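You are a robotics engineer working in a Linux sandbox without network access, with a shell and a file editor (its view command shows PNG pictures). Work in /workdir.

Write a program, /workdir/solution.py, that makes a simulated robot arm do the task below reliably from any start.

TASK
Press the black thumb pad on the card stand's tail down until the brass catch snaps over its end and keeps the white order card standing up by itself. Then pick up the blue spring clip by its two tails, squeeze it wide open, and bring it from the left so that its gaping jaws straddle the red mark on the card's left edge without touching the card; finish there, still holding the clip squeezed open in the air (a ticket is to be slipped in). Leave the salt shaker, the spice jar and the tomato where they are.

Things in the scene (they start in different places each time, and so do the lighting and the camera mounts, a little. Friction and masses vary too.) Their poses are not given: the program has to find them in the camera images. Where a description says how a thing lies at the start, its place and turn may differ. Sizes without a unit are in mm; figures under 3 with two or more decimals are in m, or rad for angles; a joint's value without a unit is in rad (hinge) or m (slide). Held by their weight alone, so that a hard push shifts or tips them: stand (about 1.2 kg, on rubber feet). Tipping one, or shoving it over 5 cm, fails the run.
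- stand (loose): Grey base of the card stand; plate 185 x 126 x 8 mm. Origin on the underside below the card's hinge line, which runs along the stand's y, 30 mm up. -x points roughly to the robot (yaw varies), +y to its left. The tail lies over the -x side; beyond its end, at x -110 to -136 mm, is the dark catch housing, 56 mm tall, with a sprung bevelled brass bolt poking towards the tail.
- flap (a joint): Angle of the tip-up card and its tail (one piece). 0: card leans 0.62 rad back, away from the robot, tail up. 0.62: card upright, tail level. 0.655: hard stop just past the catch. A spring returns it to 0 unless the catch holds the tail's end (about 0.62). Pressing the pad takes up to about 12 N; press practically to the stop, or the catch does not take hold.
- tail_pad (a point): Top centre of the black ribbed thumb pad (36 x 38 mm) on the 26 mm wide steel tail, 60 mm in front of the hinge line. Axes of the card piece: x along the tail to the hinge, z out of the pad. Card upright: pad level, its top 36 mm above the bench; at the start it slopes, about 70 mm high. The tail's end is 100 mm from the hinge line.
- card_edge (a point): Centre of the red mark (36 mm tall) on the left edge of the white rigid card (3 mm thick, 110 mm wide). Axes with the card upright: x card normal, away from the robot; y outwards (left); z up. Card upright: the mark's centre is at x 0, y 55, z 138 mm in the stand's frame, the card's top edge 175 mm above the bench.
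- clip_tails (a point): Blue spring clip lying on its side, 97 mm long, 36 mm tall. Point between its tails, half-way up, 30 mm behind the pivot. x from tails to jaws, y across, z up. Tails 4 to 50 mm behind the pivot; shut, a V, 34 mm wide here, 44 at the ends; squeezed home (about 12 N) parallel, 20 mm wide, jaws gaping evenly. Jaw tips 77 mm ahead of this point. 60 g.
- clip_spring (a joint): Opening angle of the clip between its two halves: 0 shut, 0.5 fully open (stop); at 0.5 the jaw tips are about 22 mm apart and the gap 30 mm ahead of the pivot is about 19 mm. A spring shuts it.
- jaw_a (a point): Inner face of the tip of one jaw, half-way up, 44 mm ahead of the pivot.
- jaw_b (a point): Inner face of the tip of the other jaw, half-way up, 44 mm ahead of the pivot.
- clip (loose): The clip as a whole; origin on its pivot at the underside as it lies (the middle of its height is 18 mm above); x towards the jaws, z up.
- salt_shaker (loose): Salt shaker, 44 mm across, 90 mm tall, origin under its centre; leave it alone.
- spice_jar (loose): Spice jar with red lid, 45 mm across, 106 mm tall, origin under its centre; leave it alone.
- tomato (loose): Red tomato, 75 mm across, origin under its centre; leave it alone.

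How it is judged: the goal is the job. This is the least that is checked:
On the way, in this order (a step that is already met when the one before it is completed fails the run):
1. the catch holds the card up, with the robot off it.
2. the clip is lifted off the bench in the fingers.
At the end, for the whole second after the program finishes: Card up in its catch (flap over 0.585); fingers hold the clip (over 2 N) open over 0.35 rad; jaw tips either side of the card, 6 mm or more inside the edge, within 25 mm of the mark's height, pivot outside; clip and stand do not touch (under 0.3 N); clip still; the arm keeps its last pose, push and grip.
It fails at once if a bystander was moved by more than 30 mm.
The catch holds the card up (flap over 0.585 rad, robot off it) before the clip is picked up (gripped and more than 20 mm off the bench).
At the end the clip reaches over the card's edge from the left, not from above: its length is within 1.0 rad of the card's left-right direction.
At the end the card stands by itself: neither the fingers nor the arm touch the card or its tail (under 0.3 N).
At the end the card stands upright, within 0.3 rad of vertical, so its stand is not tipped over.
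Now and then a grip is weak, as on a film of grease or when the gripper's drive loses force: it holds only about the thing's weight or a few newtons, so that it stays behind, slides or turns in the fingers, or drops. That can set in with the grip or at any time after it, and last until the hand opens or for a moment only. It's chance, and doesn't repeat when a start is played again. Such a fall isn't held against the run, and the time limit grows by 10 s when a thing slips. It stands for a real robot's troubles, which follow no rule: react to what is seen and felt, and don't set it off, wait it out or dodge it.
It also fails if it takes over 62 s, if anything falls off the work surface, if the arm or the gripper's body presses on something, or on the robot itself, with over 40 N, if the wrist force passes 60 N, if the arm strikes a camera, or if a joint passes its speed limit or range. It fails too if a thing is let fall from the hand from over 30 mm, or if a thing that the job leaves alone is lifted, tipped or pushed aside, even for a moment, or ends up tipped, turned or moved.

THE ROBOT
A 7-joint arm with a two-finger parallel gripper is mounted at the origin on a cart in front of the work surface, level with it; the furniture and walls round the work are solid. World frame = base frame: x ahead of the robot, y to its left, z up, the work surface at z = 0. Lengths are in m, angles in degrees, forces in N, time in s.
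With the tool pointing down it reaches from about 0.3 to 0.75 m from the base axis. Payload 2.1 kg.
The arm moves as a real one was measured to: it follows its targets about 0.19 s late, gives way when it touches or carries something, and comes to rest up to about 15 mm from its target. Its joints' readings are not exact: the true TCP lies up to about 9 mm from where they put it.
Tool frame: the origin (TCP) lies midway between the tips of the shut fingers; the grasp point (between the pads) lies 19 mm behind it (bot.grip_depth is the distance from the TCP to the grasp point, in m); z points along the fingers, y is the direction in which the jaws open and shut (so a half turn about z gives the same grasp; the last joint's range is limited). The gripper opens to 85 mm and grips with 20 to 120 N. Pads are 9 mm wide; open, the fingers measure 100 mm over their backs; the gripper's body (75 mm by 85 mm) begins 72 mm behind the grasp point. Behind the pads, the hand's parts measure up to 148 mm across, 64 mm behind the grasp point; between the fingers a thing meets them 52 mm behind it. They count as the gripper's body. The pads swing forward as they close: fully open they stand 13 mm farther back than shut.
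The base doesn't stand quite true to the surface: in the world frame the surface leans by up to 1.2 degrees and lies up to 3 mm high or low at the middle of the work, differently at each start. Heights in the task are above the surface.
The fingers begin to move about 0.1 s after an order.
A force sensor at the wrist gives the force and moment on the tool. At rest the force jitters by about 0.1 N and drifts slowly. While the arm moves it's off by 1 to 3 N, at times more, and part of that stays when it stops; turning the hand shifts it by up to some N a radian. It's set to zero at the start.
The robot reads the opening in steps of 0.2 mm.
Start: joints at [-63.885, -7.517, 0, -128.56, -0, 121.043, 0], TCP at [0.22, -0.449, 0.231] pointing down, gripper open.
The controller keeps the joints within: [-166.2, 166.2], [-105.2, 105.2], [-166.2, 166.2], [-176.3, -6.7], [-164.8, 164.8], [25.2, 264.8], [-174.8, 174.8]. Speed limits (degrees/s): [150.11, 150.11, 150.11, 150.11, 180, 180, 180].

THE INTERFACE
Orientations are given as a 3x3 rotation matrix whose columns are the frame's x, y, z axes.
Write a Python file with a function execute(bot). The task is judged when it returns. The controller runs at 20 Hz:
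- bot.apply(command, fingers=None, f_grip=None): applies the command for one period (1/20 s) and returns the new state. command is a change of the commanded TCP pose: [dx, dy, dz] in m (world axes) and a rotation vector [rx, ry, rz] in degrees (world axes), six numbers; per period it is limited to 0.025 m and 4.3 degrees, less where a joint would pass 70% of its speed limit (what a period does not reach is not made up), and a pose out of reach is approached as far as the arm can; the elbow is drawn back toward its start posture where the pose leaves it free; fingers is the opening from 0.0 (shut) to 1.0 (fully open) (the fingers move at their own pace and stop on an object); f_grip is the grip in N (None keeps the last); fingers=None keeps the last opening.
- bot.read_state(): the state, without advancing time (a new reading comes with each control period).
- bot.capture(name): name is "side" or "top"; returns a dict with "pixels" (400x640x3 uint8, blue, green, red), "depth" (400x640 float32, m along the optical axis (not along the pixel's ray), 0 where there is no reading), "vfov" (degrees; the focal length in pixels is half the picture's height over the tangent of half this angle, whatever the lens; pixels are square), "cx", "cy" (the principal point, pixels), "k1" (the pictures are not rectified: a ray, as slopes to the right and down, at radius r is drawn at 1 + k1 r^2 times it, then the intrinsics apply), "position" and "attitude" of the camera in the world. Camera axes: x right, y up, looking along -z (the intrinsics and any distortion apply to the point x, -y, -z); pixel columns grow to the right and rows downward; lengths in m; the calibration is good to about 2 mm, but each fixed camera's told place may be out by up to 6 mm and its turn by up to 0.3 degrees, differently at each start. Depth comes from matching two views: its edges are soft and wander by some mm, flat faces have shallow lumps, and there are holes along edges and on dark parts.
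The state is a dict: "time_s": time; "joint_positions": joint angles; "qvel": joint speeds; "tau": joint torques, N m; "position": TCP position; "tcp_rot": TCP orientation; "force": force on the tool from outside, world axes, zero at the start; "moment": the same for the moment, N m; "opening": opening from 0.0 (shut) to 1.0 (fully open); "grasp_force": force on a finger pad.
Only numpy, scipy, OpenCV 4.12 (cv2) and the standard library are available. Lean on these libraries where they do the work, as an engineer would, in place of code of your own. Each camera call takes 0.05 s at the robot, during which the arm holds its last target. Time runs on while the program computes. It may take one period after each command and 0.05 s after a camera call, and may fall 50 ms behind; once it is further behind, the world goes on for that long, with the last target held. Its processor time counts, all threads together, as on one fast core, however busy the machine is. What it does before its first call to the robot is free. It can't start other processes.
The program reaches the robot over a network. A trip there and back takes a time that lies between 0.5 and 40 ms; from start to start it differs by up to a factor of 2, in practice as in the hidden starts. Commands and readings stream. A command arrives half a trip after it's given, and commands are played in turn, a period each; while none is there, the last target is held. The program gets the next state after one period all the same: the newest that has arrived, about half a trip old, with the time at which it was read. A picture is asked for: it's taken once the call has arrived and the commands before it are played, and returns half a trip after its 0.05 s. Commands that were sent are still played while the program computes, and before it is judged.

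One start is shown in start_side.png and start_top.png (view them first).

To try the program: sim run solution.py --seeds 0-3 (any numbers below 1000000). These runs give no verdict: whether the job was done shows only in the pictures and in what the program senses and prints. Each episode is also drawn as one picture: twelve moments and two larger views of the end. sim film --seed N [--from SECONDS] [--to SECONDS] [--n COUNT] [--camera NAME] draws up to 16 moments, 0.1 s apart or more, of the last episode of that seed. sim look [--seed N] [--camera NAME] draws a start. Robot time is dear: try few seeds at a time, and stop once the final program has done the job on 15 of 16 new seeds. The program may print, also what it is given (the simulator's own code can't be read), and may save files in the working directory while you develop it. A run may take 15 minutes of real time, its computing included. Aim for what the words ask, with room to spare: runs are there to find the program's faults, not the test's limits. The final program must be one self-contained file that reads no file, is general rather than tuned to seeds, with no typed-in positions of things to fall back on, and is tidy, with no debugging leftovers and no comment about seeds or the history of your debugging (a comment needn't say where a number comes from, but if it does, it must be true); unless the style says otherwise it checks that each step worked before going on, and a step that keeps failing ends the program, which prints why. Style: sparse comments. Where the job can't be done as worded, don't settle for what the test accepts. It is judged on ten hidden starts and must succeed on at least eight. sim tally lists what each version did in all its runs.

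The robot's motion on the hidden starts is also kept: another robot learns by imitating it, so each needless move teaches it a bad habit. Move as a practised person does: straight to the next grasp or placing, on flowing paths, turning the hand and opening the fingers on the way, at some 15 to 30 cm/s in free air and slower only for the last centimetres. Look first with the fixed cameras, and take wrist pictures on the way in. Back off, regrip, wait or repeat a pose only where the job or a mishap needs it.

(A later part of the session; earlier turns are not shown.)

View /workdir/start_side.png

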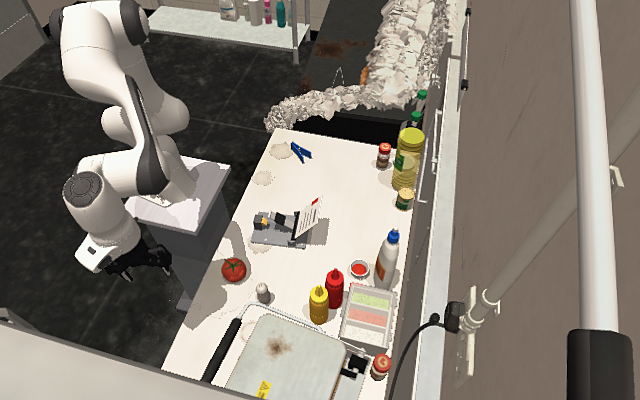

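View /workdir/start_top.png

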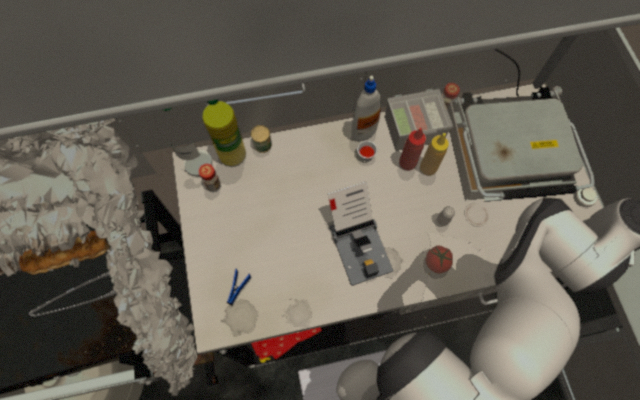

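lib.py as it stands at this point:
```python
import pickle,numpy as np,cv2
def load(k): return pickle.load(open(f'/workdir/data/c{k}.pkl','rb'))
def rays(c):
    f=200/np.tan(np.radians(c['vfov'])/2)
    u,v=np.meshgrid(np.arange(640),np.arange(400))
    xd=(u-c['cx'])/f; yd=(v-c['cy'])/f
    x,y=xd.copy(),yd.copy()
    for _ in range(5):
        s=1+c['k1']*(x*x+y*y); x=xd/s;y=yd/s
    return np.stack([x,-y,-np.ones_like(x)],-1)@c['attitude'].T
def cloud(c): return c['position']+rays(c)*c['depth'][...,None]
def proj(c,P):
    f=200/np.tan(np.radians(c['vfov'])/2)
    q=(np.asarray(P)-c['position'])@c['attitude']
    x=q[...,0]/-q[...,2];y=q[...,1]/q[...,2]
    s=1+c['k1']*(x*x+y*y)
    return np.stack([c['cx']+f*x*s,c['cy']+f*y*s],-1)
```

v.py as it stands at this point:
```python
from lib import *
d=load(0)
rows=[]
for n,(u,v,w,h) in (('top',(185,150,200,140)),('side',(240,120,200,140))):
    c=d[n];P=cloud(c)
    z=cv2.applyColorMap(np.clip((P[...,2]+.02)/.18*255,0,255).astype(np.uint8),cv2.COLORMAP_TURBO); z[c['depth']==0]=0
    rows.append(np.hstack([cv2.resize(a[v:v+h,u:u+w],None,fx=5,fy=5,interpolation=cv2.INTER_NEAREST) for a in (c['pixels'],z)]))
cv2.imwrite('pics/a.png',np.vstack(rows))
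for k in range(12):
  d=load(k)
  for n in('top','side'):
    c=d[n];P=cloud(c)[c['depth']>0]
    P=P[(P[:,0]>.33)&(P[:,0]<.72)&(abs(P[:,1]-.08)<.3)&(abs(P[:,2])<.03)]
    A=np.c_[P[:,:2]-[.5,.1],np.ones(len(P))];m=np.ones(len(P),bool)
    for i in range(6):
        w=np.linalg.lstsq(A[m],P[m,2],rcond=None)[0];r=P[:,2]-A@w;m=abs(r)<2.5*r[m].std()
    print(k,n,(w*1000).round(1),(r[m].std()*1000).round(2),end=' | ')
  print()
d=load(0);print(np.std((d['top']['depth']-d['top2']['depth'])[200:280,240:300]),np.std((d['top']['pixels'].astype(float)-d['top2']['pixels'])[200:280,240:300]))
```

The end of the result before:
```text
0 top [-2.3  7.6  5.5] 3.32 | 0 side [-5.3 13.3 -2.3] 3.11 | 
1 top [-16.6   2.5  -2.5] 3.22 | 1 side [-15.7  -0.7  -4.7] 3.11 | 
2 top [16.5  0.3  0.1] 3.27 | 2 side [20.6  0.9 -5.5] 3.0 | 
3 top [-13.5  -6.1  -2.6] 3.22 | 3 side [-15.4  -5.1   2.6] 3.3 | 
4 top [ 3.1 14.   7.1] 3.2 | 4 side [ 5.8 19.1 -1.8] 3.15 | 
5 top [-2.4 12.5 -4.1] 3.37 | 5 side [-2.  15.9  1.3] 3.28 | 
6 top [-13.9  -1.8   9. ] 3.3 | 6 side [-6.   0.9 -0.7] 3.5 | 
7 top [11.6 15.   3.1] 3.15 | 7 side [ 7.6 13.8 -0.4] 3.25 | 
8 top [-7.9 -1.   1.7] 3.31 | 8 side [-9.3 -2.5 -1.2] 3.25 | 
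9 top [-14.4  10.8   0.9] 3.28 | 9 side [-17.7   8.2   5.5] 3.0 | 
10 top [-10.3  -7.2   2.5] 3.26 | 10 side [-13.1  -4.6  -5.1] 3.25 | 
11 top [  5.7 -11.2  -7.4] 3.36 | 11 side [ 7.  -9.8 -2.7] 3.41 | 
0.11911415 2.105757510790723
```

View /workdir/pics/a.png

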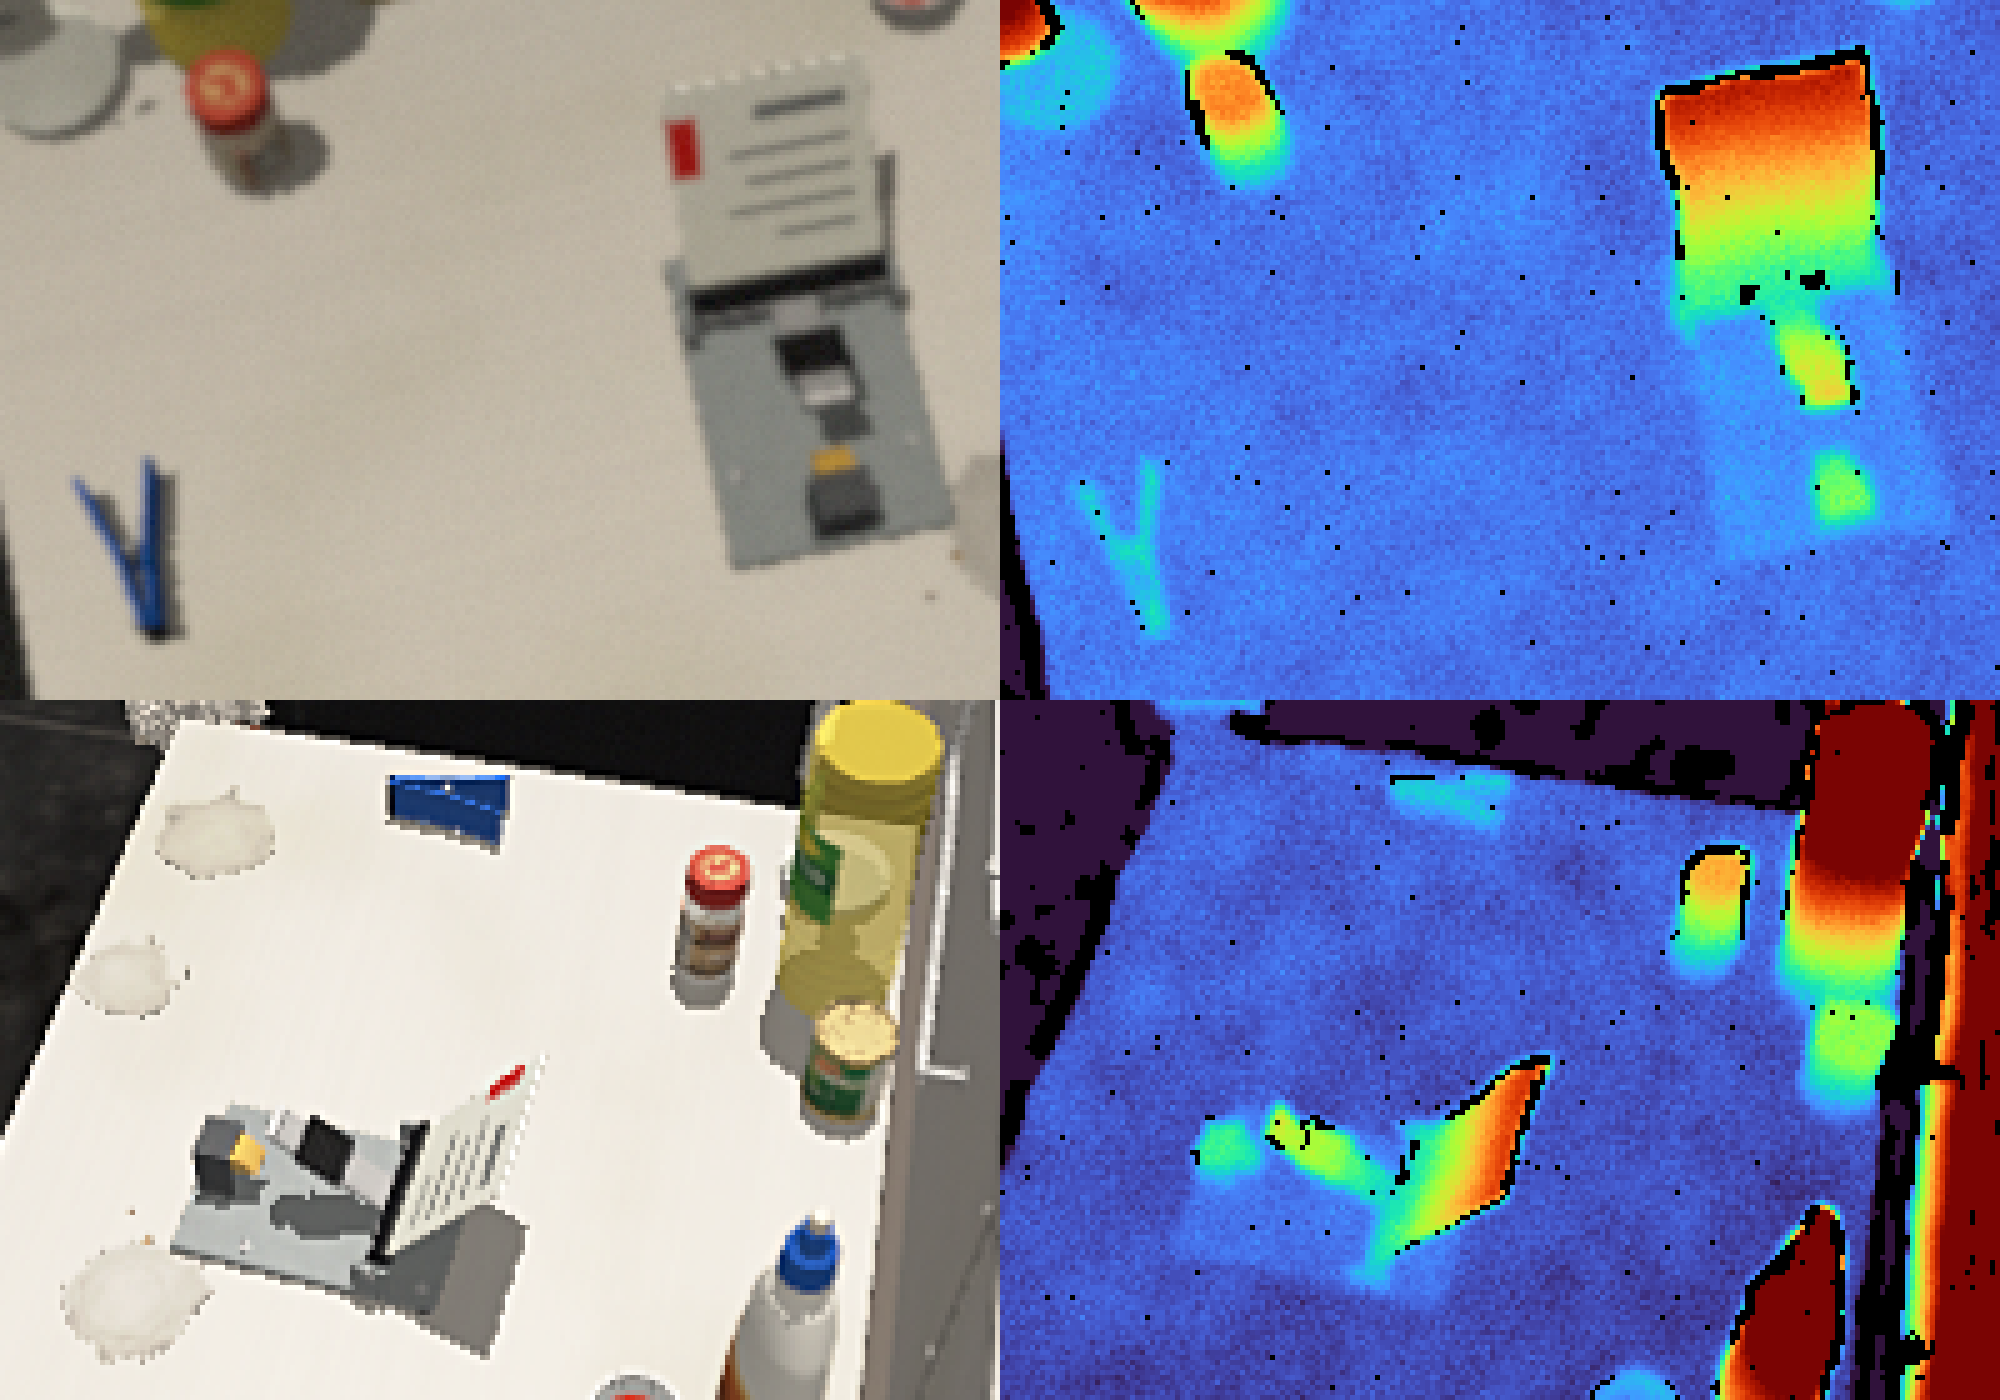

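```bash
cd /workdir; sim look --seed 4; sim look --seed 4 --camera xx; ls pics; cat > v.py <<'E'
from lib import *
ims=[]
for k,n,u,v in ((4,'top',225,160),(1,'top',225,130),(11,'top',300,150),(4,'side',250,150),(1,'side',295,135),(3,'side',265,175)):
    ims.append(cv2.resize(load(k)[n]['pixels'][v:v+110,u:u+110] if n=='side' else load(k)[n]['pixels'][v:v+110,u+15:u+125],None,fx=6,fy=6,interpolation=cv2.INTER_CUBIC))
cv2.imwrite('pics/a.png',np.vstack([np.hstack(ims[:3]),np.hstack(ims[3:])]))
E
python3 v.py
```

View /workdir/pics/a.png

```text
picture: /workdir/pics/look_1.png
a.png
all_side.png
all_top.png
look_1.png
refused: cameras: side, top
```

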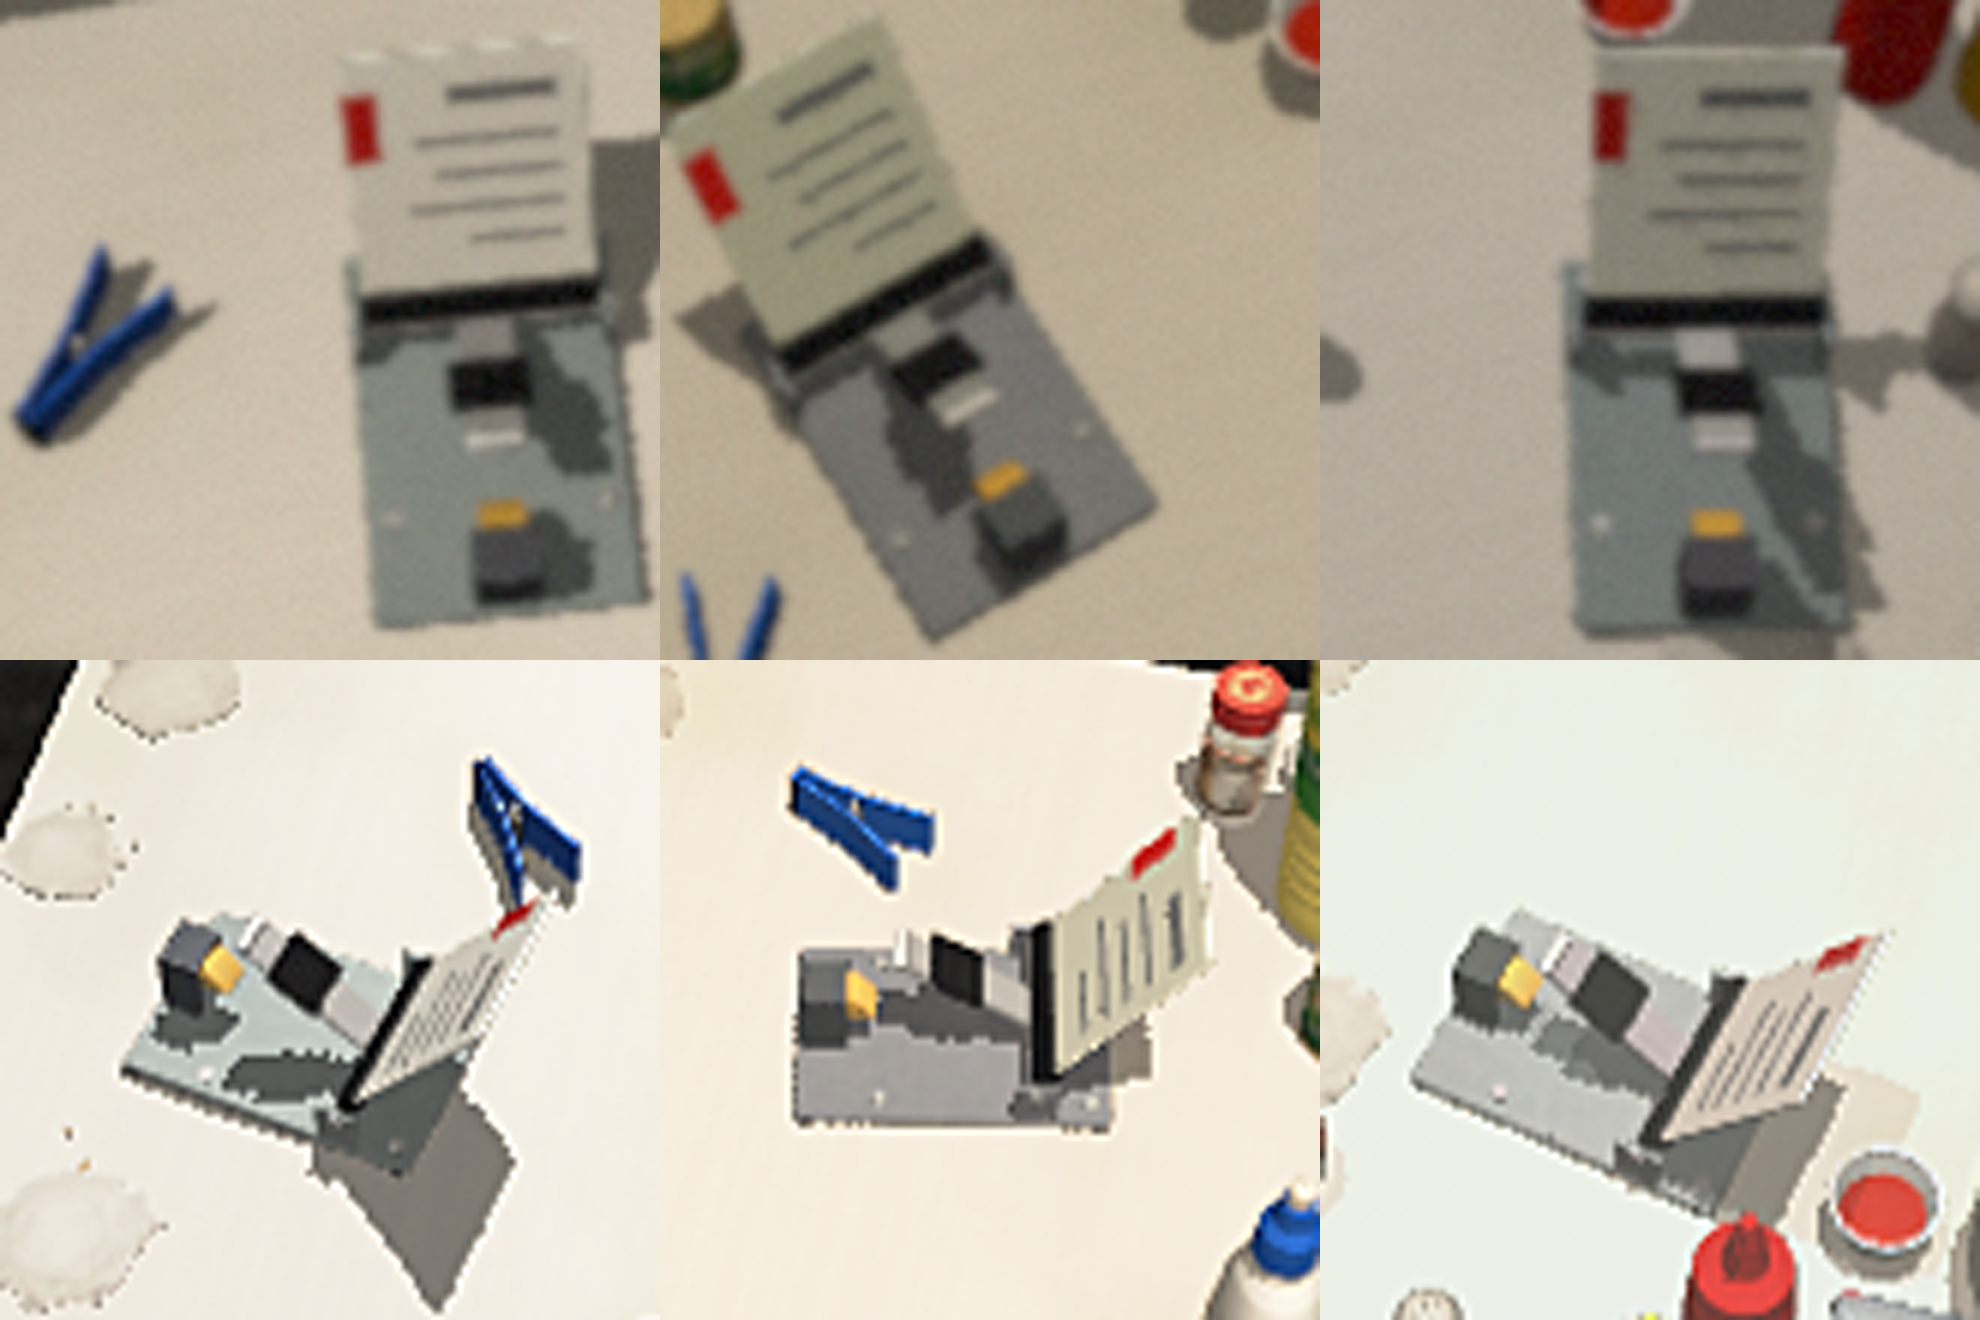

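```bash
cd /workdir; cat > per.py <<'E'
import cv2
import numpy as np
from scipy.spatial.transform import Rotation

cv2.setNumThreads(1)
MM = 1e-3
UP = np.array([0.0, 0.0, 1.0])
HINGE = np.array([0.0, 0.0, 0.030])
UPRIGHT = 0.62
CORNERS = np.array([[i, j, k] for i in (0, 1) for j in (0, 1) for k in (0, 1)])
FACES = np.array([[0, 1, 3, 2], [4, 6, 7, 5], [0, 4, 5, 1], [2, 3, 7, 6], [0, 2, 6, 4], [1, 5, 7, 3]])

def rot(axis, angle):
    c, s = np.cos(angle), np.sin(angle)
    if axis == "y":
        return np.array([[c, 0, s], [0, 1, 0], [-s, 0, c]])
    return np.array([[c, -s, 0], [s, c, 0], [0, 0, 1]])

def box(x, y, z):
    return np.array([x, y, z], float)[np.arange(3), CORNERS] * MM

G = dict(bx=4., by=56., bz1=47., bz0=28., my=41., pz=36., boltx=-97., boltz=48., bolty=12., hy=17., tz=33., lip=40., lipx=-92.,
         h0=-40., h1=10., hz=156., l1z=132., l1a=-40., l1b=28., l2z=113., l2a=-40., l2b=20., l3z=94., l3a=-40., l3b=32., l4z=75., l4a=-40., l4b=5.)
def stand_parts(G):
    g=type('g',(),G)
    card=[box((-1.5,1.5),(-55,55),(g.bz1,175)), box((-1.8,1.8),(g.my,55.3),(120,156))]
    pr=[box((-1.7,-1.5),(g.h0,g.h1),(g.hz-4,g.hz+4))]+[box((-1.7,-1.5),(G[f'l{i}a'],G[f'l{i}b']),(G[f'l{i}z']-1.3,G[f'l{i}z']+1.3)) for i in (1,2,3,4)]
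    bar=[box((-g.bx,g.bx),(-g.by,g.by),(g.bz0,g.bz1))]
    tail=[box((-100,-g.bx),(-13,13),(27,g.tz)),box((-78,-42),(-19,19),(g.tz-1,g.pz))]
    catch=[box((-110,g.boltx),(-g.bolty,g.bolty),(34,g.boltz)),box((-136,-110),(-g.hy,g.hy),(8,56))]
    return np.array(card),np.array(pr),np.array(bar),np.array(tail),np.array(catch)
PARTS=stand_parts(G)

def stand_boxes(origin,R,flap,eye,parts=None):
    card,pr,bar,tail,catch=parts or PARTS
    F=rot('y',UPRIGHT-flap)
    front=((eye-origin)@R-HINGE)@F[:,0]<0
    moving=np.concatenate([tail,bar,card,pr])
    allb=np.concatenate([(moving-HINGE)@F.T+HINGE,catch])@R.T+origin
    order=[2,3,4,5,6,7,8,9,0,1,10,11] if front else [0,1,11,10,2,3,4]
    return allb,order

def clip_boxes(origin,R,opening):
    tail=box((-50,0),(5.5,10),(-18,18))
    jaw=box((0,47),(5.5,10),(-18,18)); jaw[:,1]+=0.115*jaw[:,0]
    half=np.array([tail,jaw])@rot('z',(opening-0.5)/2).T
    other=half[:,[2,3,0,1,6,7,4,5]]*[1,-1,1]
    return np.concatenate([half,other])@R.T+origin

class View:
    def __init__(self,shot):
        self.image,self.depth=shot['pixels'],shot['depth']
        self.eye,self.axes=np.asarray(shot['position']),np.asarray(shot['attitude'])
        self.f=self.image.shape[0]/2/np.tan(np.radians(shot['vfov'])/2)
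        self.centre,self.k1=np.array([shot['cx'],shot['cy']]),shot['k1']
    def project(self,pts):
        q=(pts-self.eye)@self.axes
        s=q[...,:2]*[1,-1]/-q[...,2:]
        return self.centre+self.f*s*(1+self.k1*(s*s).sum(-1,keepdims=True))
    def range(self,pts):
        return (self.eye-pts)@self.axes[:,2]
    def points(self,mask):
        v,u=np.nonzero(mask&(self.depth>0))
        d=(np.c_[u,v]-self.centre)/self.f
        s=d
        for _ in range(2):
            s=d/(1+self.k1*(s*s).sum(1,keepdims=True))
        return self.eye+(np.c_[s[:,0],-s[:,1],-np.ones(len(s))]*self.depth[v,u,None])@self.axes.T

class Bench:
    def __init__(self,pts):
        p=pts[(pts[:,0]>.3)&(pts[:,0]<.75)&(abs(pts[:,1]-.05)<.35)&(abs(pts[:,2])<.03)][::3]
        A=np.c_[p[:,:2],np.ones(len(p))]; keep=np.ones(len(p),bool)
        for _ in range(6):
            self.w=np.linalg.lstsq(A[keep],p[keep,2],rcond=None)[0]
            r=p[:,2]-A@self.w; keep=abs(r)<2.2*max(r[keep].std(),.003)
        self.R=Rotation.from_rotvec([self.w[1],-self.w[0],0]).as_matrix()
    def height(self,p): return p[...,2]-p[...,:2]@self.w[:2]-self.w[2]
    def pose(self,x,y,yaw,h=0.):
        return np.array([x,y,self.w@[x,y,1]])+h*self.R[:,2],self.R@rot('z',yaw)

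SS=3
class Window:
    def __init__(self,view,pts,margin):
        self.view=view
        uv=view.project(pts.reshape(-1,3))
        size=view.image.shape[1::-1]
        self.lo=np.clip(uv.min(0)-margin,0,np.subtract(size,8)).astype(int)
        hi=np.clip(uv.max(0)+margin,self.lo+8,size).astype(int)
        self.size=tuple(int(v) for v in hi-self.lo)
        self.cut=np.s_[self.lo[1]:hi[1],self.lo[0]:hi[0]]
    def labels(self,boxes,order):
        out=np.zeros((self.size[1]*SS,self.size[0]*SS),np.uint8)
        uv=np.round(((self.view.project(boxes)-self.lo+.5)*SS-.5)*16).astype(np.int32)
        quad=boxes[:,FACES]
        seen=(np.cross(quad[:,:,1]-quad[:,:,0],quad[:,:,2]-quad[:,:,1])*(self.view.eye-quad[:,:,0])).sum(-1)>0
        for b in order:
            for f in np.flatnonzero(seen[b]):
                cv2.fillConvexPoly(out,uv[b,FACES[f]],int(1+6*b+f),cv2.LINE_8,4)
        return out
    def shrink(self,img,sigma):
        return cv2.GaussianBlur(cv2.resize(img,self.size,interpolation=cv2.INTER_AREA),(0,0),sigma)

def fit_colours(view,model,x,steps,iters,blur=(1.0,0.7),prior=None,debug=None,final=False):
    x=np.array(x,float); steps=np.array(steps)
    boxes,order=model(x)
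    win=Window(view,boxes,8)
    raw=view.image[win.cut].astype(np.float32)
    d=view.depth[win.cut]
    blocked=(d>0)&(d<view.range(boxes).min()-.04)
    blocked=cv2.dilate(blocked.astype(np.uint8),np.ones((5,5),np.uint8))>0
    for sigma in iters:
        img=cv2.GaussianBlur(raw,(0,0),sigma); psf=np.hypot(sigma,.5)
        lab=win.labels(*model(x))
        body=win.shrink((lab>0).astype(np.float32),psf)
        out=(body<.1).astype(np.float32)
        back=cv2.GaussianBlur(img*out[...,None],(0,0),2.)/(cv2.GaussianBlur(out,(0,0),2.)[...,None]+1e-6)
        use=(body>.03)&~blocked
        ids=np.flatnonzero(np.bincount(lab.ravel())[1:])+1
        A=np.stack([win.shrink((lab==i).astype(np.float32),psf)[use] for i in ids],1)
        target=(img-back*(1-body[...,None]))[use]
        mean=(A.T@img[use])/(A.sum(0)[:,None]+1e-6)
        col=np.linalg.solve(A.T@A+.3*np.eye(len(ids)),A.T@target+.3*mean)
        lut=np.zeros((256,4),np.float32); lut[ids,:3]=col; lut[ids,3]=1
        def paint(p):
            im=win.shrink(np.take(lut,win.labels(*model(p)),0),psf)[use]
            return im[:,:3]+back[use]*(1-im[:,3:])
        r=img[use]-(A@col+(back*(1-body[...,None]))[use])
        w=1/(1+(r*r).mean(1)/15**2)
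        J=np.stack([(paint(x+e)-paint(x-e))/2 for e in np.diag(steps)],-1)
        Jw=(J*w[:,None,None]).reshape(-1,len(x))
        H=Jw.T@J.reshape(-1,len(x))
        x+=steps*np.clip(1.3*np.linalg.solve(H+1e2*np.eye(len(x)),Jw.T@r.ravel()),-4,4)
    if debug is not None:
        m=img.copy(); m[use]=paint(x); debug.append((raw,m))
    if final: return H,Jw.T@r.ravel()
    return x,float(np.sqrt((r*r).mean()))

def search_stand(pts,bench):
    cell=.005; lo=np.array([.2,-.45]); shape=(140,200)
    h=bench.height(pts); ij=((pts[:,:2]-lo)/cell).astype(int)
    ok=(ij>=0).all(1)&(ij<shape).all(1)&(h>-.02)&(h<.3)
    hm=np.zeros(shape,np.float32); np.maximum.at(hm,tuple(ij[ok].T),h[ok])
    hm=cv2.medianBlur(hm,3)
    levels=np.arange(.05,.15,.02)
    g=(np.arange(61)-30)*cell; X,Y=np.meshgrid(g,g,indexing='ij')
    best=(-1e9,)
    layers=np.dstack([np.exp(-((hm-l)/.014)**2) for l in (0.005,.06,.095,.13)]).astype(np.float32)
    for yaw in np.arange(-.9,.91,.12):
        x=X*np.cos(yaw)+Y*np.sin(yaw); y=abs(Y*np.cos(yaw)-X*np.sin(yaw))
        t=np.full(X.shape,-1.)
        t[(x>-.14)&(x<-.01)&(y>.025)&(y<.06)]=.008
        t[(x>.01)&(x<.07)&(y>.065)&(y<.08)]=.005
        m=(x>.005)&(x<.08)&(y<.055); t[m]=.03+x[m]/np.tan(UPRIGHT)
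        m=(x>-.08)&(x<-.02)&(y<.015); t[m]=.036-x[m]*np.tan(UPRIGHT)
        t[(x>-.136)&(x<-.105)&(y<.015)]=.056
        T=np.dstack([k*np.exp(-((t-l)/.014)**2) for l,k in ((0.005,.3),(.06,1),(.095,1),(.13,1))]).astype(np.float32)
        s=cv2.matchTemplate(layers,T,cv2.TM_CCORR)/(T*np.dstack([np.exp(-((t-l)/.014)**2) for l in (0.005,.06,.095,.13)])).sum()
        i=np.unravel_index(s.argmax(),s.shape)
        if s[i]>best[0]: best=(s[i],*(lo+(np.array(i)+30.5)*cell),yaw)
    return best
E
cat > t1.py <<'E'
from per import *; from lib import load; import time,pickle
import per
res={};dbg=[]
for k in range(12):
    d=load(k)
    for n in('top','side'):
        t=time.process_time()
        v=View(d[n]);pts=v.points(np.ones((400,640),bool));b=Bench(pts)
        s=search_stand(pts,b); t1=time.process_time()
        if n=='top': s0=s[1:]
        x,r=fit_colours(v,lambda p:stand_boxes(*b.pose(*p),0,v.eye),s0,[.001,.001,.01],[2.5,2.5,2,2,1.5,1.5,1,1,.7,.7,.7],debug=dbg)
        print(k,n,np.round(s,3),x.round(4),round(r,1),round(t1-t,2),round(time.process_time()-t1,2))
        res[k,n]=(v,b,x)
        if n=='top': s0=x
pickle.dump(res,open('res.pkl','wb'))
def pad(a):
    o=np.zeros((120,100,3),np.uint8);a=a[:120,:100];o[:a.shape[0],:a.shape[1]]=np.clip(a,0,255);return cv2.resize(o,None,fx=3,fy=3,interpolation=cv2.INTER_CUBIC)
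t=[np.hstack([pad(a),pad(b)]) for a,b in dbg[:12]]
cv2.imwrite('pics/a.png',np.vstack([np.hstack(t[i*3:i*3+3]) for i in range(4)]))
E
OMP_NUM_THREADS=1 OPENBLAS_NUM_THREADS=1 python3 t1.py
```

View /workdir/pics/a.png

```text
0 top [ 0.856  0.538 -0.047 -0.06 ] [ 0.5397 -0.0459 -0.0682] 8.8 0.17 0.17
0 side [ 0.834  0.532 -0.037 -0.06 ] [ 0.5332 -0.0387 -0.0601] 16.0 0.15 0.1
1 top [0.85  0.638 0.082 0.18 ] [0.6378 0.0861 0.2108] 7.9 0.11 0.11
1 side [0.822 0.648 0.077 0.18 ] [0.644  0.078  0.2076] 14.6 0.11 0.08
2 top [0.83  0.622 0.003 0.06 ] [0.6269 0.0049 0.0305] 7.8 0.14 0.1
2 side [0.819 0.628 0.008 0.06 ] [0.6322 0.0054 0.0347] 14.4 0.11 0.08
3 top [ 0.818  0.592 -0.118 -0.18 ] [ 0.5932 -0.1193 -0.2288] 9.5 0.14 0.15
3 side [ 0.863  0.598 -0.118 -0.18 ] [ 0.5976 -0.1221 -0.2152] 13.0 0.14 0.11
4 top [ 0.851  0.528  0.008 -0.18 ] [ 0.5306  0.0079 -0.2074] 8.8 0.15 0.14
4 side [ 0.784  0.532  0.013 -0.18 ] [ 0.5316  0.0135 -0.2074] 17.5 0.14 0.1
5 top [ 0.812  0.542 -0.132 -0.06 ] [ 0.5492 -0.1296 -0.1269] 9.0 0.14 0.14
5 side [ 0.828  0.548 -0.122 -0.06 ] [ 0.5486 -0.1271 -0.1124] 16.0 0.14 0.11
6 top [ 0.836  0.578 -0.128 -0.06 ] [ 0.5806 -0.1241 -0.0742] 6.4 0.14 0.09
6 side [ 0.858  0.588 -0.118 -0.06 ] [ 0.5865 -0.1172 -0.0729] 14.7 0.11 0.08
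7 top [ 0.865  0.502 -0.068 -0.18 ] [ 0.5037 -0.0679 -0.1477] 8.3 0.11 0.1
7 side [ 0.822  0.498 -0.062 -0.06 ] [ 0.4989 -0.0655 -0.1389] 16.8 0.1 0.07
8 top [0.843 0.628 0.003 0.18 ] [0.6289 0.0039 0.1295] 8.8 0.11 0.11
8 side [0.85  0.628 0.003 0.18 ] [ 0.6312 -0.0013  0.14  ] 11.7 0.11 0.08
9 top [ 0.856  0.598 -0.052 -0.18 ] [ 0.5971 -0.0539 -0.1906] 6.9 0.12 0.1
9 side [ 0.845  0.598 -0.047 -0.18 ] [ 0.595  -0.0479 -0.182 ] 9.2 0.11 0.07
10 top [ 0.831  0.608 -0.052  0.18 ] [ 0.6076 -0.0551  0.1231] 8.3 0.11 0.1
10 side [ 0.847  0.598 -0.052  0.18 ] [ 0.5971 -0.0505  0.1313] 11.5 0.11 0.08
11 top [ 0.845  0.528 -0.153 -0.18 ] [ 0.5307 -0.1562 -0.2411] 8.1 0.12 0.09
11 side [ 0.857  0.542 -0.153 -0.18 ] [ 0.54   -0.1544 -0.2429] 11.6 0.11 0.07
```

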